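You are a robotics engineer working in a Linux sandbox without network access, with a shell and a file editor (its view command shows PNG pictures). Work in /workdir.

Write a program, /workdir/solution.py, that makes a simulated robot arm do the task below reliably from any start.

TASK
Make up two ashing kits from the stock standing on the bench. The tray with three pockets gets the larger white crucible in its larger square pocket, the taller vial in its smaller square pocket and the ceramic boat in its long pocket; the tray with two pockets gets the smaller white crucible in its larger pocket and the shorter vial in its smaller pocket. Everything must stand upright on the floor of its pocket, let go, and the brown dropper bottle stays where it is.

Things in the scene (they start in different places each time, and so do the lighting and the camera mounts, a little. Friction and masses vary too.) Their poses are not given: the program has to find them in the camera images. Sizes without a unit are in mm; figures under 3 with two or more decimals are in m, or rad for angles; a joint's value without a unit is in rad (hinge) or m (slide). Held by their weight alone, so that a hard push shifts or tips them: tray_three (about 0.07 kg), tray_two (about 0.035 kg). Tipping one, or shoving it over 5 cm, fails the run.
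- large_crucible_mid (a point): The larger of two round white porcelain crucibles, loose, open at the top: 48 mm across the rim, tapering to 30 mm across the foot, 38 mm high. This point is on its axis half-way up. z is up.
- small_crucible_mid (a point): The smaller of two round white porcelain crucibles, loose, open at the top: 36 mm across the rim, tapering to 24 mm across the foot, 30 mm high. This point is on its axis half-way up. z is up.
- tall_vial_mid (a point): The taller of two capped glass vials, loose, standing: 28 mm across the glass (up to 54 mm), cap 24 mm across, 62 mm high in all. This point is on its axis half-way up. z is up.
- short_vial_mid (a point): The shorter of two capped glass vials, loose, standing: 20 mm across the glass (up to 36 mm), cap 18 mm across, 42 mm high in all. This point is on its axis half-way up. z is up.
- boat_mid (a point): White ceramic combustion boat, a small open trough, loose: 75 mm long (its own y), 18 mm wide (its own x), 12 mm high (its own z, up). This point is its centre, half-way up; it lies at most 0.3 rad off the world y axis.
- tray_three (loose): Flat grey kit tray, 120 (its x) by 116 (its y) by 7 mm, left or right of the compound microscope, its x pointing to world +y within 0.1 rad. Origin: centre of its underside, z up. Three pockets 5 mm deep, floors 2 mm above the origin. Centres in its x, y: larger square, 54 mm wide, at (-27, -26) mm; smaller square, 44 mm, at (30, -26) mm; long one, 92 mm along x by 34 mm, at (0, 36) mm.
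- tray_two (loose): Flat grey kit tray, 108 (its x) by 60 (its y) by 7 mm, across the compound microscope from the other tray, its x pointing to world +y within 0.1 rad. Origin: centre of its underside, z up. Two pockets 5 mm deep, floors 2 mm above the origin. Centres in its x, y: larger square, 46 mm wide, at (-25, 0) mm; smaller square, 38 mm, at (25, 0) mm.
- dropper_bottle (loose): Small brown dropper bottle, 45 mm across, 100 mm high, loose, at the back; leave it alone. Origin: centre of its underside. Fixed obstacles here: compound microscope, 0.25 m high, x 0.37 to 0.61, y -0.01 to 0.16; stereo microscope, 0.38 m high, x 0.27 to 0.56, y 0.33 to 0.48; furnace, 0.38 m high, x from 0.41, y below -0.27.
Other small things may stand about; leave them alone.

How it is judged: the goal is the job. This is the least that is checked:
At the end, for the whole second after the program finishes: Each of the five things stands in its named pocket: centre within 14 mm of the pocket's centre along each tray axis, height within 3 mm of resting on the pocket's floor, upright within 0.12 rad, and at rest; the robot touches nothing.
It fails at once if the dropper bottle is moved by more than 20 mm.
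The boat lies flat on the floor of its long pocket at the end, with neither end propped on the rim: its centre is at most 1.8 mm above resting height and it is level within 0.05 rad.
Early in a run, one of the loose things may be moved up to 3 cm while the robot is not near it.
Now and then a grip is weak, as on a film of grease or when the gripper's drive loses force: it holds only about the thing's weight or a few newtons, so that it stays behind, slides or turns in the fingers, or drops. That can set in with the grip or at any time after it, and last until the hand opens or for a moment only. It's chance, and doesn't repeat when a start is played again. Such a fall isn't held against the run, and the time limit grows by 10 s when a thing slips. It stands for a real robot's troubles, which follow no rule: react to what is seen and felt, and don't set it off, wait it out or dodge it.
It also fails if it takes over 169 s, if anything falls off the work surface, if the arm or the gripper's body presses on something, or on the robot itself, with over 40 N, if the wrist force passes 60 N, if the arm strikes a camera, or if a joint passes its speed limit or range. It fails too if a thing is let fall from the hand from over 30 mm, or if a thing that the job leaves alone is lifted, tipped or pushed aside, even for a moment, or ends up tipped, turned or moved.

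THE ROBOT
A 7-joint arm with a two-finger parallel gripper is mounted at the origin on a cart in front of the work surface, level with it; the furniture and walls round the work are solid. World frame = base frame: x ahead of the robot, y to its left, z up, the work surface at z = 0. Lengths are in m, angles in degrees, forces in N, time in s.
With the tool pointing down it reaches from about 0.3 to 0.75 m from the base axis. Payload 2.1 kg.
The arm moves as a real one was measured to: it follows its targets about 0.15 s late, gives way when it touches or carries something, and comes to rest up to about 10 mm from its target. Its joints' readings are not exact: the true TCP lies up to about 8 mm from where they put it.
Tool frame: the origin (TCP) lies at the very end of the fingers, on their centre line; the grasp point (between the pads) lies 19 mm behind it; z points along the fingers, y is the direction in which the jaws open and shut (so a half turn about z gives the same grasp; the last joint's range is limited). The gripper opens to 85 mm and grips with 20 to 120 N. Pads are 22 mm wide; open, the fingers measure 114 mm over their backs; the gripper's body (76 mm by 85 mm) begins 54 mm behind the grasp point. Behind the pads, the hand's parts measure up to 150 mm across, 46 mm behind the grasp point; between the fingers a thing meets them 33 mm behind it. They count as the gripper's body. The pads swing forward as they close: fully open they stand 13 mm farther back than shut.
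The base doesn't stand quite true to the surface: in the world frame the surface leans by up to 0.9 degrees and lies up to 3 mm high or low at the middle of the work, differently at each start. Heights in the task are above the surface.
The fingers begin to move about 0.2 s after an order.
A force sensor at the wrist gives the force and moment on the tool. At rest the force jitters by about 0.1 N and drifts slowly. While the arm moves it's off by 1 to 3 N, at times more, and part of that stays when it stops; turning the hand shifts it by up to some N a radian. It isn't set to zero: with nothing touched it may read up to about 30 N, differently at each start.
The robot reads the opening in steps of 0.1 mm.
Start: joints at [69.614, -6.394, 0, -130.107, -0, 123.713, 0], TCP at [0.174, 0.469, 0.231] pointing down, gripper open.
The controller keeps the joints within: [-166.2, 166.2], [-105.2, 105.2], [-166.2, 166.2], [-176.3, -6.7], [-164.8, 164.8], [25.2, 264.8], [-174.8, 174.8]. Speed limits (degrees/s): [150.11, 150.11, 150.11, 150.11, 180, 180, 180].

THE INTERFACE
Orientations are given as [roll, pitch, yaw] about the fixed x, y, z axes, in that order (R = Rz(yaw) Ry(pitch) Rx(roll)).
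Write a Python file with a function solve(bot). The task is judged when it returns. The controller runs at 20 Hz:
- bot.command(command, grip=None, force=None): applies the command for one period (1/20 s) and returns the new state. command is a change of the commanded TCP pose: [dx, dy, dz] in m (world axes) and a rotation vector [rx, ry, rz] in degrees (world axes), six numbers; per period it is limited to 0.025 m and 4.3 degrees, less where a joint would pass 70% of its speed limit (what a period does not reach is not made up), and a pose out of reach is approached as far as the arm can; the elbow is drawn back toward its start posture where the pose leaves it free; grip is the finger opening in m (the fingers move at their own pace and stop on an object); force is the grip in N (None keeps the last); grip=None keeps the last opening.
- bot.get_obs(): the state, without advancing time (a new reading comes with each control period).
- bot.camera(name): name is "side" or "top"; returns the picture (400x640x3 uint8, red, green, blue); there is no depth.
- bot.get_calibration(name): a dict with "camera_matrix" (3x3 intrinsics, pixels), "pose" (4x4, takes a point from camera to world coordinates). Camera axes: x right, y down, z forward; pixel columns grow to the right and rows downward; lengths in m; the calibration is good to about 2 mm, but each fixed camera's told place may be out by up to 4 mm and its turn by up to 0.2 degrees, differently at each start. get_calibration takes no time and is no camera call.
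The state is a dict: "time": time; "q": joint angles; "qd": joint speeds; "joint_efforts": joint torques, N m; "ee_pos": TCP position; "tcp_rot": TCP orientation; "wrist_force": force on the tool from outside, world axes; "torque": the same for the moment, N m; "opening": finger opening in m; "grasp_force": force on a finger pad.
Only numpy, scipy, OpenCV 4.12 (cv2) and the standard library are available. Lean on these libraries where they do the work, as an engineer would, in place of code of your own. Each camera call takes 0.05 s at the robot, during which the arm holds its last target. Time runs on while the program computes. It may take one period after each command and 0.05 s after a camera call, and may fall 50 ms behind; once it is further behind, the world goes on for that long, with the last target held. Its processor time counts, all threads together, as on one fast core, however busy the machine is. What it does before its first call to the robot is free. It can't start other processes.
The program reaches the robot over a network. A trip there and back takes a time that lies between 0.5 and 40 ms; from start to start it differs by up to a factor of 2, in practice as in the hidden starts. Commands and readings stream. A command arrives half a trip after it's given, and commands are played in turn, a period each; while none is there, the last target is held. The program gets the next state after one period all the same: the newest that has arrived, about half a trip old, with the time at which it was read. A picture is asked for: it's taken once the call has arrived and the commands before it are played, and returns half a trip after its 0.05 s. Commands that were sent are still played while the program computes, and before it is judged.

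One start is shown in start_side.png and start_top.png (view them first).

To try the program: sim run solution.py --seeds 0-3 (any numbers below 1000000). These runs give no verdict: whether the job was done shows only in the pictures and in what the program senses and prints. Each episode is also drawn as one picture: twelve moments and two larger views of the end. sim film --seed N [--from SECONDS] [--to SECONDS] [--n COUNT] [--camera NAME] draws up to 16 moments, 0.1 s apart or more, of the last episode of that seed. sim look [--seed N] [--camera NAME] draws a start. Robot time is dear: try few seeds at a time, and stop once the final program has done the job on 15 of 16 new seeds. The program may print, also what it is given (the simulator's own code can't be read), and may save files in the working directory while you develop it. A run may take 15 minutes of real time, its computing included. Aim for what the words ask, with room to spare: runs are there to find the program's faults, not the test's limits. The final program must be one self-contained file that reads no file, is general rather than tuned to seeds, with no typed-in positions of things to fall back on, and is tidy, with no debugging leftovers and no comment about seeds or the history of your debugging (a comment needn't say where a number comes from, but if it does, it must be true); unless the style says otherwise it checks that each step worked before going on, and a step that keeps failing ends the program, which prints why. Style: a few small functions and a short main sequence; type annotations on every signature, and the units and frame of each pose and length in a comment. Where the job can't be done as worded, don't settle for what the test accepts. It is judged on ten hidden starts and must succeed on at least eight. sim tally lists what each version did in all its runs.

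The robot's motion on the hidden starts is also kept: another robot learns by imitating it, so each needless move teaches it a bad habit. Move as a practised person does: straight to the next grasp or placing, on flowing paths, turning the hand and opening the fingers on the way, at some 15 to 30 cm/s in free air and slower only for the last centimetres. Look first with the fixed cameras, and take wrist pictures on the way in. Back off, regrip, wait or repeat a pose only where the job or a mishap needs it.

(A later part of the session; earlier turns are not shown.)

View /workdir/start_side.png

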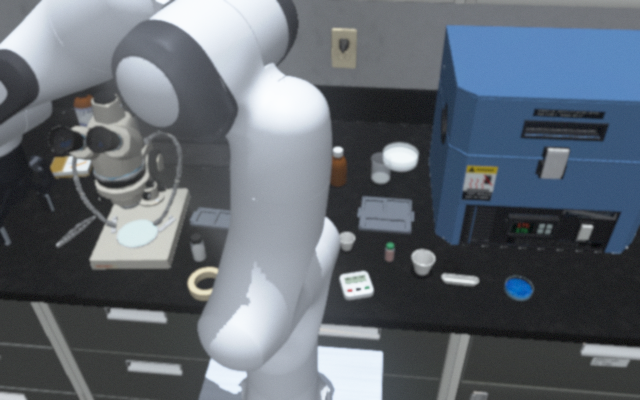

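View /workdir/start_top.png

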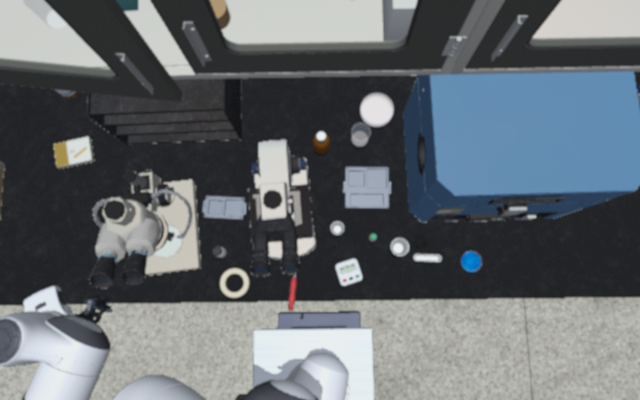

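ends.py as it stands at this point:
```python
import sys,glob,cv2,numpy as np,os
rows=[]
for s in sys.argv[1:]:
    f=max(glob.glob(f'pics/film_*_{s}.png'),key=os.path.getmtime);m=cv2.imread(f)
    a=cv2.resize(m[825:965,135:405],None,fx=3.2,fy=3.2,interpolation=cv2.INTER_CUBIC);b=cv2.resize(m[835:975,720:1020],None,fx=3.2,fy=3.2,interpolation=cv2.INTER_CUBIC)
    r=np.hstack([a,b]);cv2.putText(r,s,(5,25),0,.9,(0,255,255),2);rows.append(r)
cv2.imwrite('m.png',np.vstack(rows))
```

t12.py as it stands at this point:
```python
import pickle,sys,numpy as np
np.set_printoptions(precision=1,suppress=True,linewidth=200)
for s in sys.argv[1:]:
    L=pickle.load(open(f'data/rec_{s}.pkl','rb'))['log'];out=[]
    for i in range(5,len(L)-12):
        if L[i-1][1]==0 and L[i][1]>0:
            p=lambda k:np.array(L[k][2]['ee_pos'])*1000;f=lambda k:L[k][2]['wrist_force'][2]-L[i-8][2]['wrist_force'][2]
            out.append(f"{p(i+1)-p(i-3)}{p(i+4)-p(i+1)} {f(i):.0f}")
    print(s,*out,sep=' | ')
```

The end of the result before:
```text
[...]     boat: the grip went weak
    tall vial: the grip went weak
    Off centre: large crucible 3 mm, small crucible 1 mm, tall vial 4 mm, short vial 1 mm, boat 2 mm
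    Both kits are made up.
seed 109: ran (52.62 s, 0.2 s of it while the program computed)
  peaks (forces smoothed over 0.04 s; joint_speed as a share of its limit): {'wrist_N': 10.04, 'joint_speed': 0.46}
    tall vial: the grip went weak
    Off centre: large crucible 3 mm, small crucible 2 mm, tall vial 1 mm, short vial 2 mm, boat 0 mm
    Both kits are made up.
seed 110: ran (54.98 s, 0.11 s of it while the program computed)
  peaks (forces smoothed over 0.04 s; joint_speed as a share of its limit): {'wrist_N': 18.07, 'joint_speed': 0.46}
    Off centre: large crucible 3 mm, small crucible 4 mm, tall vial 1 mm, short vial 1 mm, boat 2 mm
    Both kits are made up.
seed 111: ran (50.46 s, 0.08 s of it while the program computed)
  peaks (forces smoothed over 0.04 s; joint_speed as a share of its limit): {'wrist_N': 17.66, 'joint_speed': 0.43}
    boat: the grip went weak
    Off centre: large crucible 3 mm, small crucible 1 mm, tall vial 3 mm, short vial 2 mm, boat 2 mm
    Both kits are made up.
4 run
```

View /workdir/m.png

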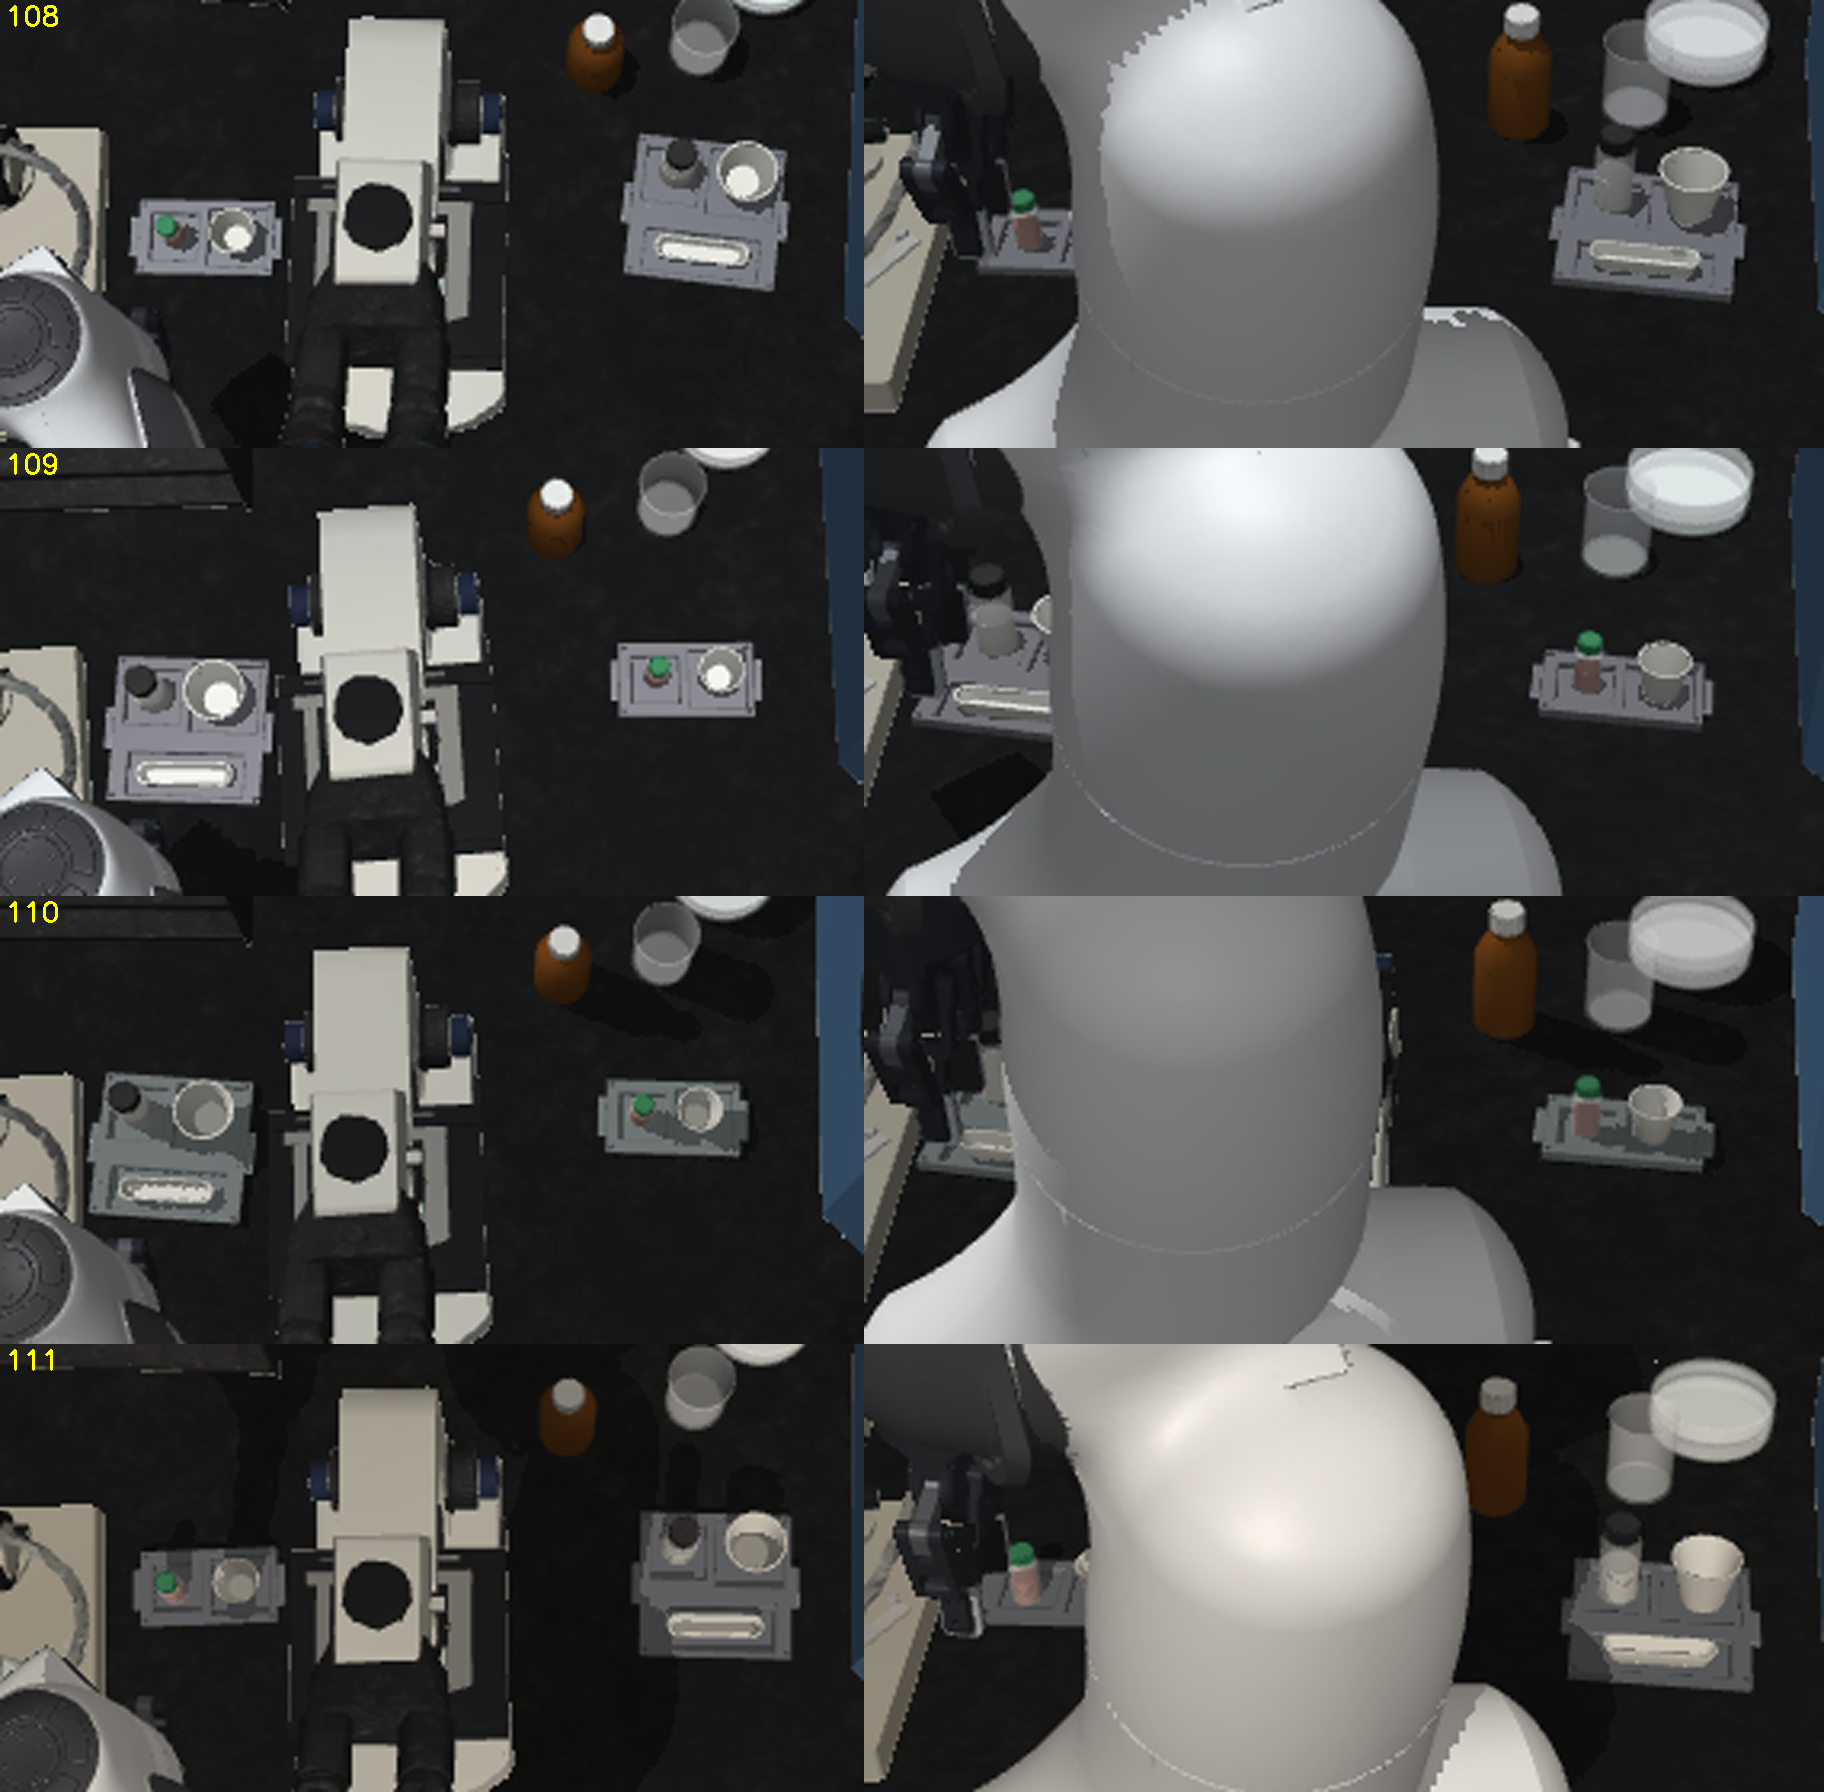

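```bash
cd /workdir && sim run solution.py --seeds 112-115 | grep -v -e drawn -e printed: ; python ends.py 112 113 114 115
```

View /workdir/m.png

```text
seed 112: ran (50.08 s, 0.12 s of it while the program computed)
  peaks (forces smoothed over 0.04 s; joint_speed as a share of its limit): {'wrist_N': 18.13, 'joint_speed': 0.47}
    Off centre: large crucible 7 mm, small crucible 3 mm, tall vial 4 mm, short vial 1 mm, boat 2 mm
    Both kits are made up.
seed 113: ran (45.68 s, 0.18 s of it while the program computed)
  peaks (forces smoothed over 0.04 s; joint_speed as a share of its limit): {'wrist_N': 14.84, 'joint_speed': 0.44}
    Off centre: large crucible 3 mm, small crucible 9 mm, tall vial 5 mm, short vial 3 mm, boat 3 mm
    Both kits are made up.
seed 114: ran (52.82 s, 0.11 s of it while the program computed)
  peaks (forces smoothed over 0.04 s; joint_speed as a share of its limit): {'wrist_N': 13.84, 'joint_speed': 0.46}
    short vial: the grip went weak
    Off centre: large crucible 4 mm, small crucible 0 mm, tall vial 3 mm, short vial 2 mm, boat 1 mm
    Both kits are made up.
seed 115: ran (55.54 s, 0.19 s of it while the program computed)
  peaks (forces smoothed over 0.04 s; joint_speed as a share of its limit): {'wrist_N': 21.2, 'joint_speed': 0.46}
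    Off centre: large crucible 3 mm, small crucible 5 mm, tall vial 3 mm, short vial 2 mm, boat 1 mm
    Both kits are made up.
4 run
```

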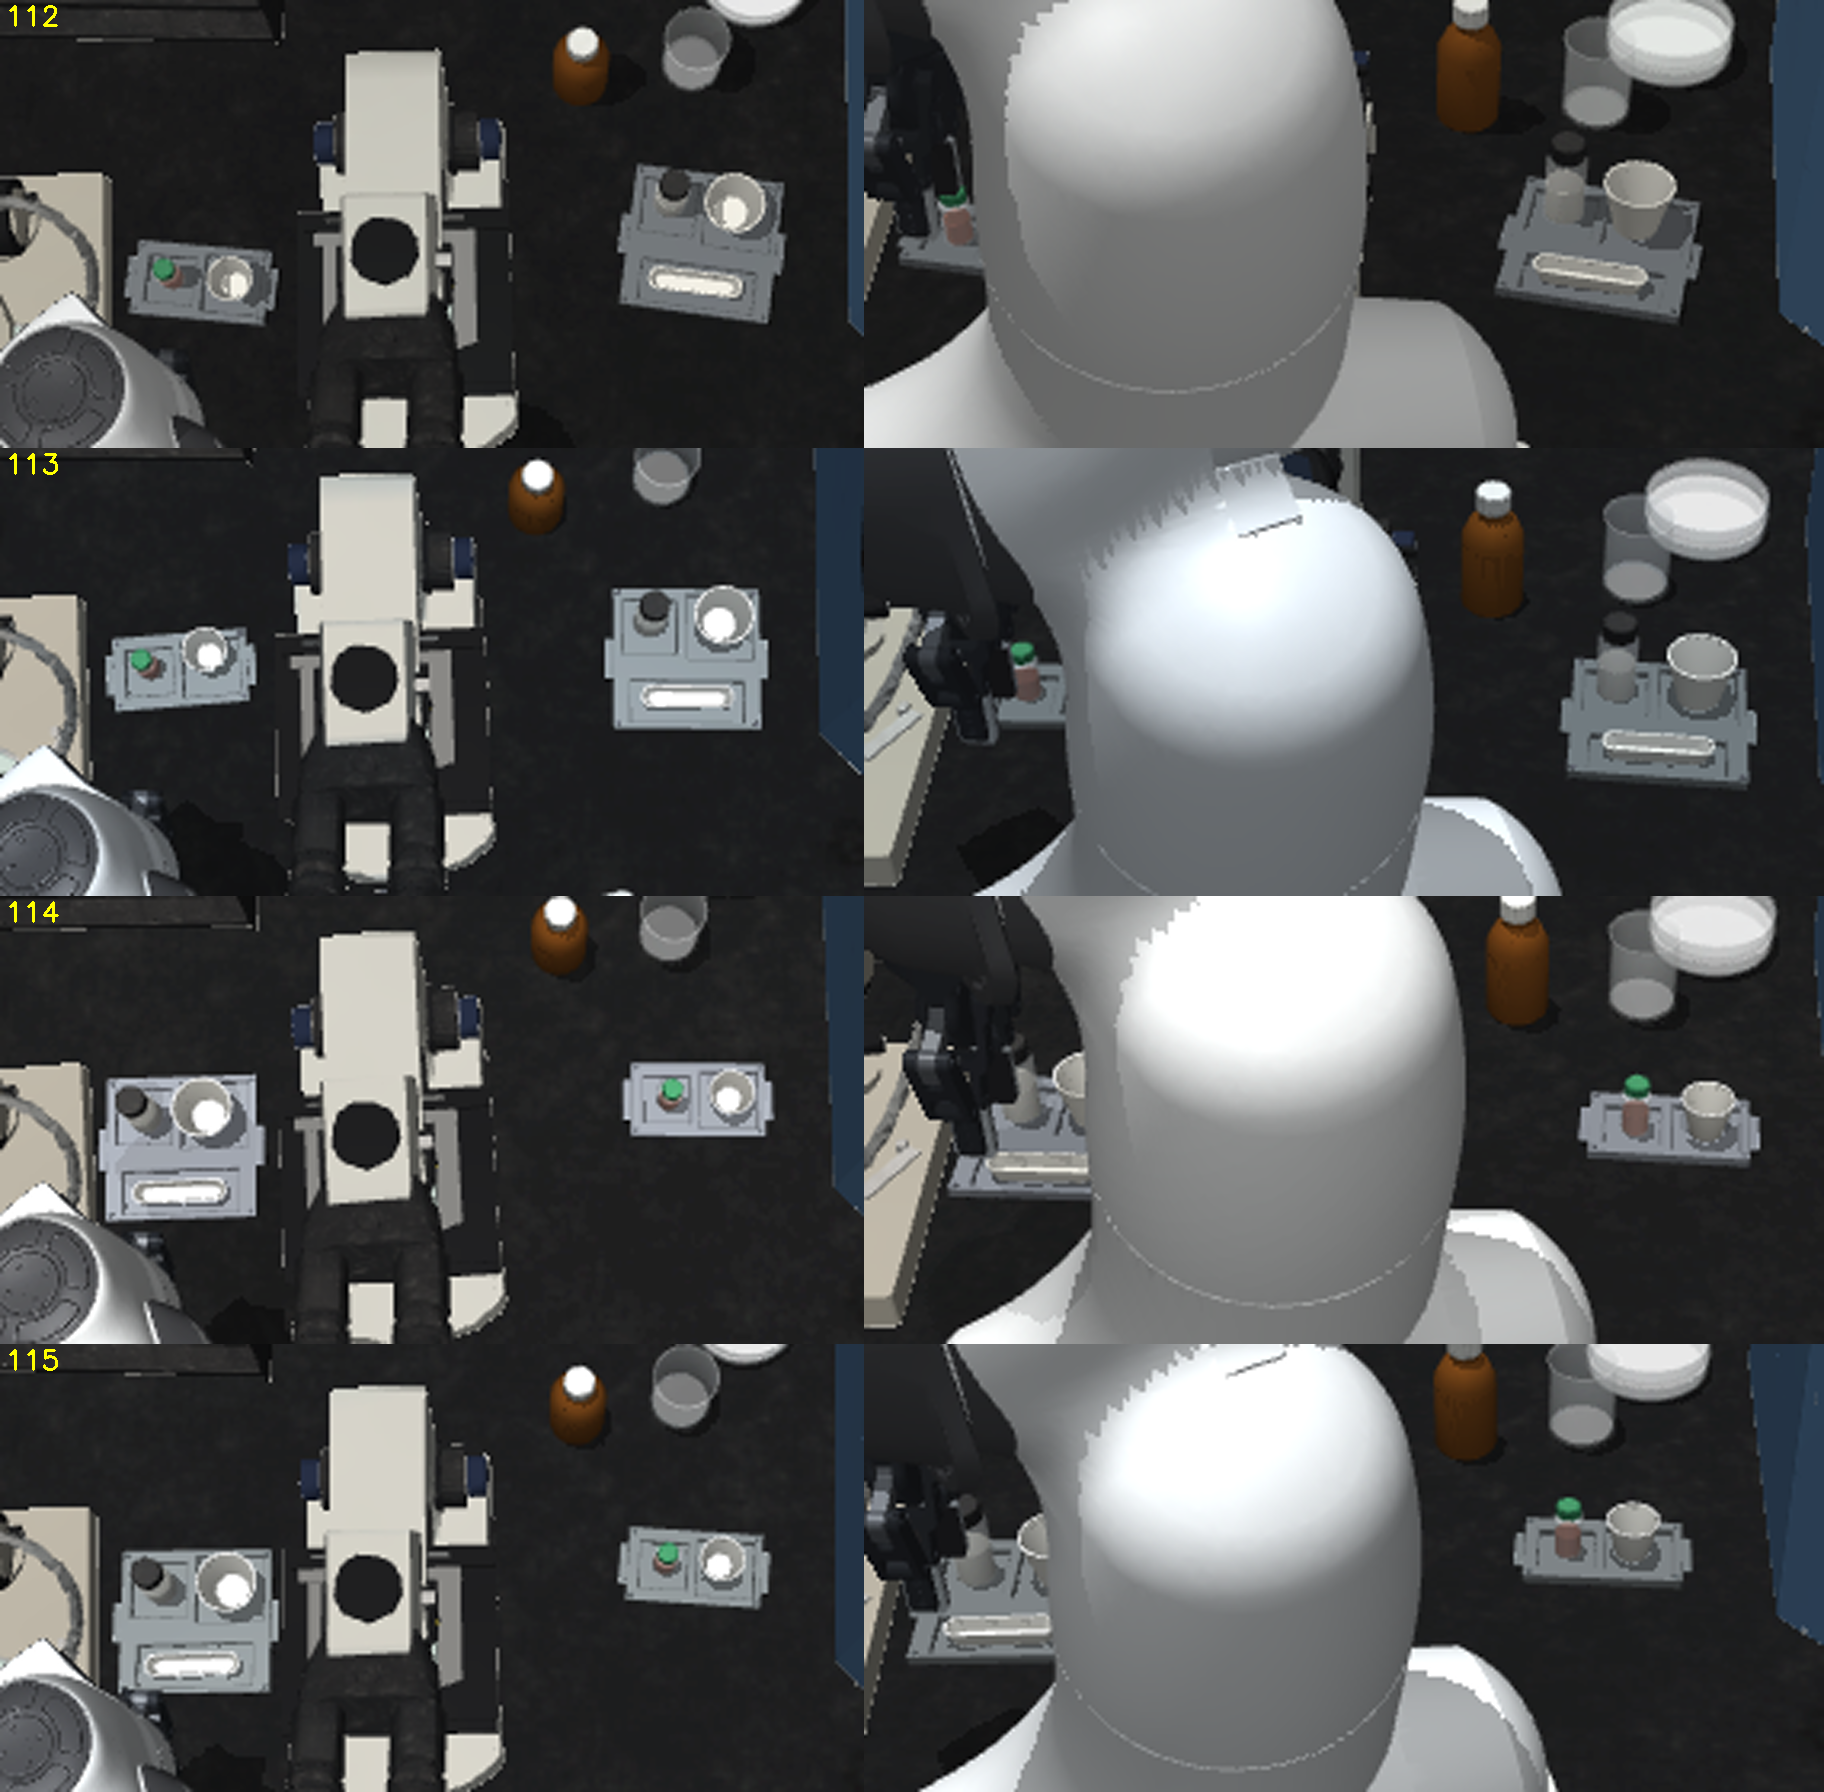

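```bash
cd /workdir && sim tally; cat > t20.py <<'E'
import pickle,cv2,numpy as np
from main import Camera,cone,Thing,match,refine,around,WHITE
class B:
    def __init__(s,d): s.d=d
    def get_calibration(s,n): return s.d['cal'][n]
    def camera(s,n): return s.d['pics'][1][1]
for s in [4,5,6,7,8,9,10,11,12,13,14,15,16,17,18,19]:
    d=pickle.load(open(f'data/rec_{s}.pkl','rb'));c=Camera(B(d),'top');T=[p[1] for p in d['pics'] if p[0]=='top'];out=[]
    for name,xy,r in (('tape',(.285,.21),15),('timer',(.32,-.12),13),('lid',(.34,-.42),11),('bottle',(.69,-.045),14),('beaker',(.68,-.15),12)):
        u,v=c.project(np.array([*xy,0.01])).astype(int);t=T[0][v-r:v+r,u-r:u+r];last=None
        for i,im in enumerate(T[1:]):
            _,sc,_,at=cv2.minMaxLoc(cv2.matchTemplate(im[v-r-5:v+r+5,u-r-5:u+r+5],t,cv2.TM_CCOEFF_NORMED))
            if sc>0.93: last=(i+2,at[0]-5,at[1]-5)
        out.append(f'{name}{last}')
    print(s,len(T),*out)
E
python t20.py; sed -n 1,135p solution.py
```

```bash
cd /workdir && sed -n '/^# -* planning/,/^# -* the job/p' solution.py; wc -l solution.py; python - <<'E'
import ast
t=ast.parse(open('solution.py').read())
print([f.name for f in ast.walk(t) if isinstance(f,ast.FunctionDef) and (f.returns is None or any(a.annotation is None and a.arg!='self' for a in f.args.args))])
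E
```

```text
versions 1-5: 22 runs
version 6, explore3.py: 1 runs, on seeds 3; peak wrist force 12 N, highest fall 0 mm, largest shift of a thing to be left alone 0 mm
version 7, dev.py: 2 runs, on seeds 2-3; peak wrist force 29 N, highest fall 13 mm, largest shift of a thing to be left alone 0 mm
version 8, dev.py: 1 runs, on seeds 2; peak wrist force 16 N, highest fall 0 mm, largest shift of a thing to be left alone 0 mm
version 9, dev.py: 4 runs, on seeds 4-7; peak wrist force 22 N, highest fall 0 mm, largest shift of a thing to be left alone 0 mm
version 10, dev.py: 4 runs, on seeds 4,8-10; peak wrist force 24 N, highest fall 4 mm, largest shift of a thing to be left alone 0 mm
version 11, dev.py: 4 runs, on seeds 9-12; peak wrist force 21 N, highest fall 0 mm, largest shift of a thing to be left alone 0 mm
version 12, dev.py: 6 runs, on seeds 13-18; peak wrist force 16 N, highest fall 1 mm, largest shift of a thing to be left alone 0 mm
version 13, dev.py: 2 runs, on seeds 16,19; peak wrist force 21 N, highest fall 1 mm, largest shift of a thing to be left alone 0 mm
version 14, inj.py: 1 runs, on seeds 20; peak wrist force 15 N, highest fall 0 mm, largest shift of a thing to be left alone 0 mm
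version 15, inj.py: 1 runs, on seeds 20; peak wrist force 15 N, highest fall 0 mm, largest shift of a thing to be left alone 0 mm
version 16, inj.py: 1 runs, on seeds 21; peak wrist force 16 N, highest fall 0 mm, largest shift of a thing to be left alone 0 mm
version 17, solution.py as it stands: 16 runs, on seeds 100-115; peak wrist force 22 N, highest fall 2 mm, largest shift of a thing to be left alone 0 mm
4 26 tape(22, 0, 0) timer(26, 0, 0) lid(26, 0, 0) bottle(26, 0, 0) beaker(26, 0, 0)
5 22 tape(19, 0, 0) timer(22, 0, 0) lid(22, 0, 0) bottle(22, 0, 0) beaker(22, 0, 0)
6 22 tape(19, 0, 0) timer(22, 0, 0) lid(22, 0, 0) bottle(22, 0, 0) beaker(22, 0, 0)
7 22 tape(22, 0, 0) timer(19, 0, 0) lid(22, 0, 0) bottle(22, 0, 0) beaker(22, 0, 0)
8 29 tape(29, 0, 0) timer(29, 0, 0) lid(29, 0, 0) bottle(29, 0, 0) beaker(29, 0, 0)
9 28 tape(24, 0, 0) timer(28, 0, 0) lid(28, 0, 0) bottle(28, 0, 0) beaker(28, 0, 0)
10 30 tape(26, 0, 0) timer(30, 0, 0) lid(30, 0, 0) bottle(30, 0, 0) beaker(30, 0, 0)
11 30 tape(26, 0, 0) timer(30, 0, 0) lid(30, 0, 0) bottle(30, 0, 0) beaker(30, 0, 0)
12 28 tape(24, 0, 0) timer(28, 0, 0) lid(28, 0, 0) bottle(28, 0, 0) beaker(28, 0, 0)
13 26 tape(22, 0, 0) timer(26, 0, 0) lid(26, 0, 0) bottle(26, 0, 0) beaker(26, 0, 0)
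14 28 tapeNone timer(28, 0, 0) lid(28, 0, 0) bottle(28, 0, 0) beaker(28, 0, 0)
15 24 tape(20, 0, 0) timer(24, 0, 0) lid(24, 0, 0) bottle(24, 0, 0) beaker(24, 0, 0)
16 31 tape(27, 0, 0) timer(31, 0, 0) lid(31, 0, 0) bottle(31, 0, 0) beaker(31, 0, 0)
17 24 tape(20, 0, 0) timer(24, 0, 0) lid(24, 0, 0) bottle(24, 0, 0) beaker(24, 0, 0)
18 26 tape(19, 0, 0) timer(26, 0, 0) lid(26, 0, 0) bottle(26, 0, 0) beaker(26, 0, 0)
19 30 tape(26, 0, 0) timer(30, 0, 0) lid(30, 0, 0) bottle(30, 0, 0) beaker(30, 0, 0)
"""Make up two ashing kits: stand five loose things in the pockets of two trays.

Lengths are in m, angles in rad and forces in N, unless a comment says otherwise. "World" is the
world frame as the top camera sees it; Arm.bias ties the arm's readings to it.
"""
from __future__ import annotations

import itertools
from collections import deque
from dataclasses import dataclass, field, replace
from typing import Any, Callable, Iterable, Iterator

import cv2
import numpy as np
from scipy.optimize import least_squares
from scipy.spatial import cKDTree
from scipy.spatial.transform import Rotation
from scipy.special import expit

cv2.setNumThreads(1)
Array = np.ndarray
RGB = tuple[int, int, int]
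Part = tuple[Array, RGB]  # points on a convex solid (thing's frame, m), and its rough colour
UP = np.array([0.0, 0.0, 1.0])
TOOL_LENGTH = 0.2804                    # from the level of the sixth joint to the TCP, m
CAP_BEHIND, CAP_RADIUS = 0.350, 0.032   # the dark cap on the wrist: behind the TCP, and its radius, m
DROOP = 0.006                           # the TCP falls short of where that cap puts it, m per m of reach
PICK_GAP, RELEASE_GAP = 0.024, 0.012    # finger opening beyond a thing's width, m
TRIES = 4                               # for each thing


class Mishap(Exception):
    """A step went wrong and is to be tried again."""


class Failure(Exception):
    """The job cannot go on."""


# ---------------------------------------------------------------- the things
# A thing's pose is [x, y, z, yaw]: the centre of its underside (m) and its turn (rad) in the world frame.

BENCH, GREY, GLASS = (40, 40, 42), (160, 163, 175), (62, 65, 65)
WHITE, SHADED = (235, 233, 230), (178, 176, 173)
# The open bench either side of the compound microscope: low and high world (x, y), m.
AISLES = np.array([[[0.29, 0.17], [0.58, 0.31]], [[0.27, -0.39], [0.61, -0.01]]])


def cone(d0: float, z0: float, d1: float, z1: float) -> Array:
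    """Points (m) on a round solid, d0 across at height z0 and d1 across at z1 (all mm)."""
    turn = np.linspace(0, 2 * np.pi, 16, endpoint=False)
    return np.array([[d / 2 * np.cos(a), d / 2 * np.sin(a), z]
                     for d, z in ((d0, z0), (d1, z1)) for a in turn]) / 1000


def block(dx: float, dy: float, z0: float, z1: float) -> Array:
    """Corners (m) of a box dx by dy, from height z0 to z1 (all mm)."""
    return np.array(list(itertools.product((-dx / 2, dx / 2), (-dy / 2, dy / 2), (z0, z1)))) / 1000


@dataclass(eq=False)
class Thing:
    """A loose thing or a tray."""
    name: str
    parts: list[Part]                          # as they look; later ones hide earlier ones
    yaws: tuple[float, ...] = (0.0,)           # world yaws to search; just one if it is round
    width: float = 0.0                         # between the jaws, m
    hold: float = 0.0                          # height of the TCP over its underside when gripped, m
    tray: Thing | None = None
    pocket: tuple[float, float] = (0.0, 0.0)   # centre of its pocket, tray frame, m
    room: float = 0.0                          # width of that pocket, m
    foot: float = 0.0                          # width of its underside, m
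    tries: int = 0
    pose: Array = field(default_factory=lambda: np.zeros(4))
    side_shift: Array = field(default_factory=lambda: np.zeros(4))  # its pose from the side less from the top

    @property
    def height(self) -> float:
        return float(max(points[:, 2].max() for points, _ in self.parts))

    @property
    def is_round(self) -> bool:
        return len(self.yaws) == 1

    def solids(self, pose: Array) -> list[Array]:
        """World points of each part, with the thing at pose."""
        turn = cv2.Rodrigues(pose[3] * UP)[0]
        return [points @ turn.T + pose[:3] for points, _ in self.parts]

    def home(self) -> Array:
        """The thing's pose when it stands in the middle of its pocket."""
        yaw = self.tray.pose[3]
        centre = self.tray.pose[:3] + Rotation.from_euler("z", yaw).apply([*self.pocket, 0.002])
        return np.array([*centre, yaw - np.pi / 2])


def make_things() -> tuple[list[Thing], list[Thing]]:
    """The trays and the stock, not yet located."""
    yaws = (1.49, 1.57, 1.65)
    three = Thing("three-pocket tray", [(block(132, 34, 4, 7), GREY), (block(120, 116, 0, 7), GREY)], yaws)
    two = Thing("two-pocket tray", [(block(120, 34, 4, 7), GREY), (block(108, 60, 0, 7), GREY)], yaws)
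    return [three, two], [
        Thing("large crucible", [(cone(30, 0, 51, 38), SHADED), (cone(27, 3, 27, 4), WHITE)],
              width=0.048, hold=0.020, tray=three, pocket=(-0.027, -0.026), room=0.054, foot=0.030),
        Thing("small crucible", [(cone(24, 0, 39, 30), SHADED), (cone(20, 3, 20, 4), WHITE)],
              width=0.036, hold=0.015, tray=two, pocket=(-0.025, 0.0), room=0.046, foot=0.024),
        Thing("tall vial", [(cone(28, 0, 28, 54), GLASS), (cone(25, 2, 25, 33), (146, 144, 142)),
                            (cone(24, 54, 24, 62), (66, 65, 66))],
              width=0.028, hold=0.026, tray=three, pocket=(0.030, -0.026), room=0.044, foot=0.028),
        Thing("short vial", [(cone(20, 0, 20, 36), GLASS), (cone(17, 2, 17, 25), (125, 97, 98)),
                             (cone(17, 36, 17, 42), (78, 160, 115))],
              width=0.020, hold=0.017, tray=two, pocket=(0.025, 0.0), room=0.038, foot=0.020),
        Thing("boat", [(block(18, 75, 0, 12), SHADED), (block(12, 62, 2, 3), WHITE)], (-0.3, -0.15, 0.0, 0.15, 0.3),
              width=0.018, hold=0.006, tray=three, pocket=(0.0, 0.036), room=0.034, foot=0.018),
    ]


# ---------------------------------------------------------------- seeing

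class Camera:
    """A fixed pinhole camera and its latest picture."""

    def __init__(self, bot: Any, name: str) -> None:
        self.bot, self.name = bot, name
        calibration = bot.get_calibration(name)
        pose = np.array(calibration["pose"])
        self.centre = pose[:3, 3]  # world, m
        self.matrix = np.array(calibration["camera_matrix"]) @ pose[:3, :3].T  # world ray to pixel
        self.snap()

    def snap(self) -> None:
        self.picture = self.bot.camera(self.name).astype(np.float32)

    def project(self, points: Array) -> Array:
        """Pixels (column, row) of world points."""
```

```text
# ---------------------------------------------------------------- planning
# A hand pose is [x, y, z, yaw, lean]: the TCP in the world frame (m), the hand's turn about the
# vertical (0: jaws along world x) and its lean about the jaw axis (positive: wrist toward -y), rad.

# The fixed obstacles as boxes (low and high world corner, m): the stated ones, refined from the
# pictures and by touch. The stereo microscope and the furnace have a margin toward the aisles.
OBSTACLES = np.array([
    [[0.345, -0.01, 0.0], [0.61, 0.16, 0.175]],    # compound microscope: foot and stage
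    [[0.39, 0.035, 0.0], [0.61, 0.115, 0.315]],    # its body
    [[0.27, 0.322, 0.0], [0.37, 0.48, 0.38]],      # stereo microscope: front
    [[0.37, 0.338, 0.0], [0.56, 0.48, 0.38]],      # its back
    [[0.425, -0.80, 0.0], [0.90, -0.265, 0.38]],   # furnace
    [[0.41, -0.80, 0.0], [0.90, -0.40, 0.38]],     # its door
    [[0.28, 0.015, 0.30], [0.36, 0.115, 0.365]],   # compound microscope's eyepieces
])
GATE_Z = 0.375   # world TCP height that takes a held thing over the compound microscope, m
LEFT_GATE, RIGHT_GATE = [0.41, 0.21, GATE_Z], [0.41, -0.07, GATE_Z]  # world TCP either side of it, m
LEANS = np.radians(np.arange(-12, 23, 2))  # to choose from
CARRY_Z = 0.115  # world TCP height that takes a held thing over the others, m


def on_left(pose: Array) -> bool:
    """Whether a world pose is in the aisle between the microscopes."""
    return bool(pose[1] > OBSTACLES[0, :, 1].mean())


def raised(hand: Array, height: float) -> Array:
    """The hand pose moved up by height, m."""
    return hand + [0, 0, height, 0, 0]


def tool_rotation(hands: Array) -> Rotation:
    """The tool's orientation in the world frame at hand poses."""
    return Rotation.from_euler("xz", hands[..., [4, 3]]) * Rotation.from_euler("xz", [np.pi, np.pi / 2])


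def arm_balls(hands: Array, opening: float) -> tuple[Array, Array]:
    """Balls that cover forearm, wrist and gripper: world centres (hand poses x balls x 3) and radii, m."""
    tcp = hands[:, :3]
    across, jaw, down = tool_rotation(hands).as_matrix().transpose(2, 0, 1)
    head = wrist = tcp - TOOL_LENGTH * down
    for _ in range(4):  # the elbow is taken to stay in the upright plane through the wrist
        out, rise = np.linalg.norm(wrist[:, :2], axis=1, keepdims=True), wrist[:, 2:] - 0.333
        span = np.hypot(out, rise)
        bend = np.arccos(((0.393 ** 2 + span ** 2 - 0.327 ** 2) / (2 * 0.393 * span)).clip(-1, 1))
        dip = bend + 0.21 - np.arctan2(rise, out)
        forearm = np.cos(dip) * wrist * [1, 1, 0] / out - np.sin(dip) * UP
        left = unit(np.cross(forearm, down))
        wrist = head - 0.088 * np.cross(down, left)
    balls = [(wrist + 0.08 * left, 0.052), (wrist + 0.085 * left - 0.08 * forearm, 0.038), (wrist, 0.056),
             (head - 0.04 * down, 0.044), (head + 0.03 * down, 0.046), (head + 0.08 * down, 0.045),
             (head + 0.08 * down + 0.04 * (across + jaw), 0.033), (tcp - 0.11 * down, 0.042)]
    for side in (-jaw, jaw):
        balls += [(tcp - 0.07 * down + (0.04 + opening / 6) * side, 0.02),
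                  (tcp - 0.035 * down + (0.006 + opening / 2) * side, 0.013),
                  (tcp - 0.01 * down + opening / 2 * side, 0.012)]
    return np.stack([centre for centre, _ in balls], 1), np.array([radius for _, radius in balls])


def awkwardness(hands: Array, opening: float, others: cKDTree) -> Array:
    """For each hand pose, a cost that grows as the arm nears obstacles, other things or its own limits."""
    centres, radii = arm_balls(hands, opening)
    beyond = np.maximum(OBSTACLES[:, 0] - centres[..., None, :], centres[..., None, :] - OBSTACLES[:, 1])
    gaps = np.linalg.norm(beyond.clip(0), axis=-1) + beyond.max(-1).clip(None, 0) - radii[:, None]
    # The eyepieces lie outside the stated obstacle, so they count least where room is short.
    gaps[..., -1] = np.maximum(gaps[..., -1], gaps[..., -1] / 6 + 0.004)
    gaps = np.minimum(gaps.min(-1), others.query(centres, distance_upper_bound=0.08)[0] - radii)
    # Leaning in toward the base would straighten the wrist into its singularity.
    head = hands[:, :3] - tool_rotation(hands).apply(TOOL_LENGTH * UP)
    cramped = ((0.41 - np.hypot(head[:, 0], head[:, 1])).clip(0) / 0.02) ** 2
    last_joint = np.arctan2(hands[:, 1], hands[:, 0]) - np.pi / 2 - hands[:, 3] - 1.6 * hands[:, 4]  # roughly
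    return np.exp(-gaps / 0.008).sum(1) + cramped + 100 * (last_joint < -2.8)


def plan_grips(scene: Scene, thing: Thing) -> tuple[Array, Array, Array]:
    """For each of LEANS: the best hand pose to pick a thing, the best to place it, and their cost.

    The lean is the same at both ends, so that the thing stays upright.
    """
    others = [solid for other in scene.stock if other is not thing for solid in other.solids(other.pose)]
    tree = cKDTree(np.vstack([scene.clutter, *others]))
    turns = np.radians(np.arange(-36, 37, 9) if thing.is_round else [0])
    ends, total = [], np.zeros(len(LEANS))
    for pose, gap in ((thing.pose, PICK_GAP), (thing.home(), RELEASE_GAP)):
        yaw = 0.0 if thing.is_round else pose[3]
        hands = np.array([[*pose[:3], yaw + turn, lean] for lean in LEANS for turn in turns])
        aside = min(0.014, thing.height - thing.hold) * np.tan(hands[:, 4])  # centres the pads, not their tips
        hands[:, :3] += aside[:, None] * Rotation.from_euler("z", hands[:, 3:4]).apply([0, 1, 0]) + thing.hold * UP
        costs = awkwardness(hands, thing.width + gap, tree) + 1.2 * (hands[:, 3] - yaw) ** 2 + 2 * hands[:, 4] ** 2
        best = costs.reshape(len(LEANS), -1).argmin(1) + len(turns) * np.arange(len(LEANS))
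        ends.append(hands[best])
        total += costs[best]
    return ends[0], ends[1], total


def route(start: Array, goal: Array) -> Array:
    """The hand poses to pass through from start to the carrying height over goal."""
    crossing = on_left(start) != on_left(goal)

    def way_out(end: Array, other: Array) -> list[list[float]]:
        """Up from one end and, if it is in front of the furnace, round the furnace's corner."""
        hands = [[*end[:2], max(end[2], CARRY_Z), *end[3:]]]
        if end[1] < -0.22 < other[1]:
            lean = min(end[4], (end[4] + 2 * other[4]) / 3)
            hands.append([min(end[0], 0.355), -0.18, 0.21 if crossing else CARRY_Z, end[3], lean])
        return hands

    out, back = way_out(start, goal), way_out(goal, start)[::-1]
    middle = [LEFT_GATE, RIGHT_GATE][::1 if on_left(start) else -1] if crossing else []
    if start[1] > 0.33 and crossing:  # in front of the stereo microscope: round its corner
        middle[0] = [0.19, 0.26, 0.41]
    elif start[1] > 0.33:  # so near the base, leaning would swing the elbow: turn first
        out.append([0.19, 0.24, 0.21, goal[3], goal[4] / 5])
    along = np.cumsum(np.linalg.norm(np.diff([out[-1][:3], *middle, back[0][:3]], axis=0), axis=1)) + 1e-9
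    turned = [[*at, *start[3:] + (goal[3:] - start[3:]) * part] for at, part in zip(middle, along / along[-1])]
    return np.array(out + turned + back)


def plan_order(start: Array, things: list[Thing]) -> list[Thing]:
    """The nearest thing first, then the least empty travel; the low boat goes in before the tall vial."""
    def length(origin: Array, thing: Thing) -> float:
        hands = route(np.append(origin[:3], [0, 0]), np.append(thing.pose[:3], [0, 0]))
        return float(np.linalg.norm(np.diff(hands, axis=0), axis=1).sum())

    def cost(order: tuple[Thing, ...]) -> tuple[bool, float, float]:
        names = [thing.name for thing in order]
        return (names.index("tall vial") < names.index("boat"), first[order[0]],
                sum(legs[leg] for leg in zip(order, order[1:])))

    first = {thing: length(start, thing) for thing in things}
    legs = {(a, b): length(a.home(), b) for a in things for b in things}
    return list(min(itertools.permutations(things), key=cost))


# ---------------------------------------------------------------- moving

PERIOD = 0.05                            # s
PICTURE_AGE = 0.055                      # when the camera call returns, s
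FAST, NEAR, CREEP = 0.28, 0.12, 0.025    # in free air, close to things, feeling for contact, m/s
MAX_STEP = 0.02                          # in a period, within the controller's limit, m
TURN_RATE = 0.9                          # rad/s
GRIP_FORCE = 30.0                        # N
BLEND = np.hanning(12)[1:-1] / np.hanning(12).sum()  # over ten periods: rounds corners, starts and stops
# The arm's modified Denavit-Hartenberg table: a (m), d (m), twist (degrees).
LINKS = [(0, 0.333, 0), (0, 0, -90), (0, 0.316, 90), (0.0825, 0, 90), (-0.0825, 0.384, -90), (0, 0, 90), (0.088, 0, 90)]
# How the arm trails its target: assumed stiffnesses, with friction and damping estimated from logged motion.
JOINT_STIFFNESS = np.diag([40, 30, 50, 25, 35, 25, 10])      # N m/rad
TCP_STIFFNESS = np.diag([750, 750, 750, 15, 15, 15])         # N/m, N m/rad
FRICTION = np.array([0.7, 2.1, 0.6, 0.5, 0.7, 1.3, 0.3])     # N m
DAMPING = np.array([6, 9, 8, 3, 6, 4, 2])                    # N m s/rad
TRIM_LIMIT = np.repeat([0.012, 0.035], 3)                    # m, rad


def jacobian(q: Array) -> Array:
    """World twist of the TCP (m, rad) per turn of each joint (rad), at joint angles q (rad)."""
    frame, axes, origins = np.eye(4), [], []
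    for (a, d, twist), angle in zip(LINKS, q):
        c, s, ct, st = np.cos(angle), np.sin(angle), np.cos(np.radians(twist)), np.sin(np.radians(twist))
        frame = frame @ [[c, -s, 0, a], [s * ct, c * ct, -st, -st * d], [s * st, c * st, ct, ct * d], [0, 0, 0, 1]]
        axes.append(frame[:3, 2])
        origins.append(frame[:3, 3])
    tcp = origins[-1] + TOOL_LENGTH * axes[-1]
    return np.vstack([np.cross(axes, tcp - origins).T, np.transpose(axes)])


def twist_to(hand: Array, position: Array, rotation: Rotation) -> Array:
    """The world shift (m) and rotation vector (rad) that take a TCP pose to a hand pose."""
    return np.append(hand[:3] - position, (tool_rotation(hand) * rotation.inv()).as_rotvec())


class Arm:
    """Streams hand poses to the robot, smoothed, and makes up for the arm's following error."""

    def __init__(self, bot: Any) -> None:
        self.bot, self.obs = bot, bot.get_obs()
        self.bias = np.zeros(3)          # the TCP in the world less the TCP by the joint readings, m
        self.goal = np.array([*self.tcp, np.radians(self.obs["tcp_rot"][2] - 90), 0.0])  # hand pose
        self.recent = deque([self.goal] * len(BLEND), len(BLEND))  # the latest goals, less the bias
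        self.hand = self.goal            # their blend
        self.due, self.pace = self.goal, np.zeros(5)  # where the lag alone would leave the hand; its rate
        self.clock = self.obs["time"]    # when it is due there, s
        self.sent = self.tcp, self.tool  # the commanded TCP pose
        self.sense = np.zeros(7)         # the way each joint last turned, -1 to 1
        self.trim = np.zeros(6)          # learnt from the following error: world twist (m, rad)
        self.opening = float(self.obs["opening"])  # as ordered, m
        self.holding: Thing | None = None

    @property
    def tcp(self) -> Array:
        """The TCP's position by the joint readings, m."""
        return np.array(self.obs["ee_pos"])

    @property
    def tool(self) -> Rotation:
        return Rotation.from_euler("xyz", self.obs["tcp_rot"], degrees=True)

    def shortfall(self) -> Array:
        """The part of the following error that the arm's lag does not explain, as a world twist."""
        for _ in range(round((self.obs["time"] - self.clock) / 0.01)):
            self.pace = self.pace + 0.01 * (self.hand - self.due - 0.2 * self.pace) / 0.016
            self.due = self.due + 0.01 * self.pace
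        self.clock = self.obs["time"]
        return twist_to(self.due, self.tcp, self.tool)

    def lead(self, motion: Array) -> Array:
        """The world twist that overcomes the joints' friction and evens out their lags, for a period's motion."""
        joints = jacobian(np.radians(self.obs["q"]))
        turn = np.linalg.pinv(joints) @ motion
        self.sense = np.clip(self.sense + turn / 0.001, -1, 1)
        stiffness = JOINT_STIFFNESS + joints.T @ TCP_STIFFNESS @ joints
        torque = FRICTION * self.sense + DAMPING * turn / PERIOD
        return joints @ np.linalg.solve(stiffness, torque) - 0.11 * motion / PERIOD

    def step(self, learn: bool = True) -> None:
        """Play one period toward the goal; learn is False while the fingers may be touching something."""
        gain = 0.12 * learn / (1 + (np.linalg.norm(self.pace[:3]) / 0.1) ** 4)
        self.trim = np.clip(self.trim + gain * self.shortfall(), -TRIM_LIMIT, TRIM_LIMIT)
        self.recent.append(self.goal - [*self.bias, 0, 0])
        last, self.hand = self.hand, BLEND @ np.array(self.recent)
        ahead = self.trim + self.lead(twist_to(self.hand, last[:3], tool_rotation(last)))
        shift = self.hand[:3] + ahead[:3] - self.sent[0]
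        shift *= MAX_STEP / max(np.linalg.norm(shift), MAX_STEP)
        rotation = Rotation.from_rotvec(ahead[3:]) * tool_rotation(self.hand)
        turn = (rotation * self.sent[1].inv()).as_rotvec(degrees=True)
        self.obs = self.bot.command([*shift, *turn], grip=self.opening, force=GRIP_FORCE)
        self.sent = self.sent[0] + shift, rotation
        if self.holding and self.obs["opening"] < self.holding.width - 0.009:
            raise Mishap("it slipped from the hand")

    def glide(self, hands: Array, speed: float) -> Iterator[None]:
        """Advance the goal through hand poses, a period at a time; the arm follows about 0.4 s behind."""
        points = np.vstack([self.goal, hands])
        legs = np.diff(points, axis=0)
        times = np.maximum(np.linalg.norm(legs[:, :3], axis=1) / speed, np.abs(legs[:, 3:]).max(1) / TURN_RATE)
        times = np.append(0, np.cumsum(times))
        for now in np.linspace(0, times[-1], int(times[-1] / PERIOD) + 2)[1:]:
            self.goal = np.array([np.interp(now, times, column) for column in points.T])
            yield

    def move(self, hands: Array, speed: float) -> None:
        """Set off through hand poses at a speed (m/s); the next move blends in without a stop."""
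        for _ in self.glide(hands, speed):
            self.step()

    def settle(self) -> None:
        """Let the arm catch up with the goal."""
        for _ in range(len(BLEND) + 3):
            self.step()

    def halt(self) -> None:
        """Stop at the height that the arm has reached."""
        self.goal = np.array([*self.goal[:2], self.tcp[2], *self.goal[3:]])
        self.hand = self.due = self.goal - [*self.bias, 0, 0]
        self.recent.extend([self.hand] * len(BLEND))
        if self.pace[2] > 0:  # with no ground to stop it, the lead would carry it on
            self.sense = np.zeros(7)
        self.pace = np.zeros(5)

    def lower(self, legs: list[tuple[Array, float]], push: float) -> bool:
        """Go down through (hand pose, speed) legs; stop and return True on meeting a push (N) from below."""
        forces: list[float] = []
        for _ in itertools.chain(*(self.glide(hand, speed) for hand, speed in legs), range(len(BLEND))):
            self.step()
            forces.append(self.obs["wrist_force"][2])
            noise = 20 * abs(self.pace[2])  # the sensor is off by more at speed, N
            if len(forces) > 5 and min(forces[-2:]) > np.median(forces[-12:-2]) + push + noise:
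                self.halt()
                return True
        return False

    def lift(self) -> bool:
        """Set off up to the carrying height; stop and return False if the grip goes weak."""
        top = raised(self.goal, CARRY_Z - self.goal[2])
        for _ in itertools.chain(self.glide(raised(self.goal, 0.03), NEAR), self.glide(top, FAST)):
            self.step()
            if self.obs["grasp_force"] < GRIP_FORCE / 4:
                self.halt()
                return False
        return True

    def ease_up(self, height: float) -> None:
        """Rise slowly by a small height (m), going by the joint readings."""
        level = self.tcp[2] + height - 0.0035  # the arm coasts the rest
        for _ in self.glide(raised(self.goal, height + 0.02), CREEP):
            self.step()
            if self.tcp[2] > level:
                break
        self.halt()

    def await_fingers(self, before: float) -> float:
        """Hold still until the fingers have left the opening they had before and stopped; returns it, m."""
        for _ in range(20):
            last = self.obs["opening"]
            self.step(learn=False)
            now = self.obs["opening"]
            if abs(now - self.opening) < 0.002 or (abs(now - before) > 0.002 and abs(now - last) < 0.0005):
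                break
        return self.obs["opening"]


# ---------------------------------------------------------------- the job
825 solution.py
[]
```

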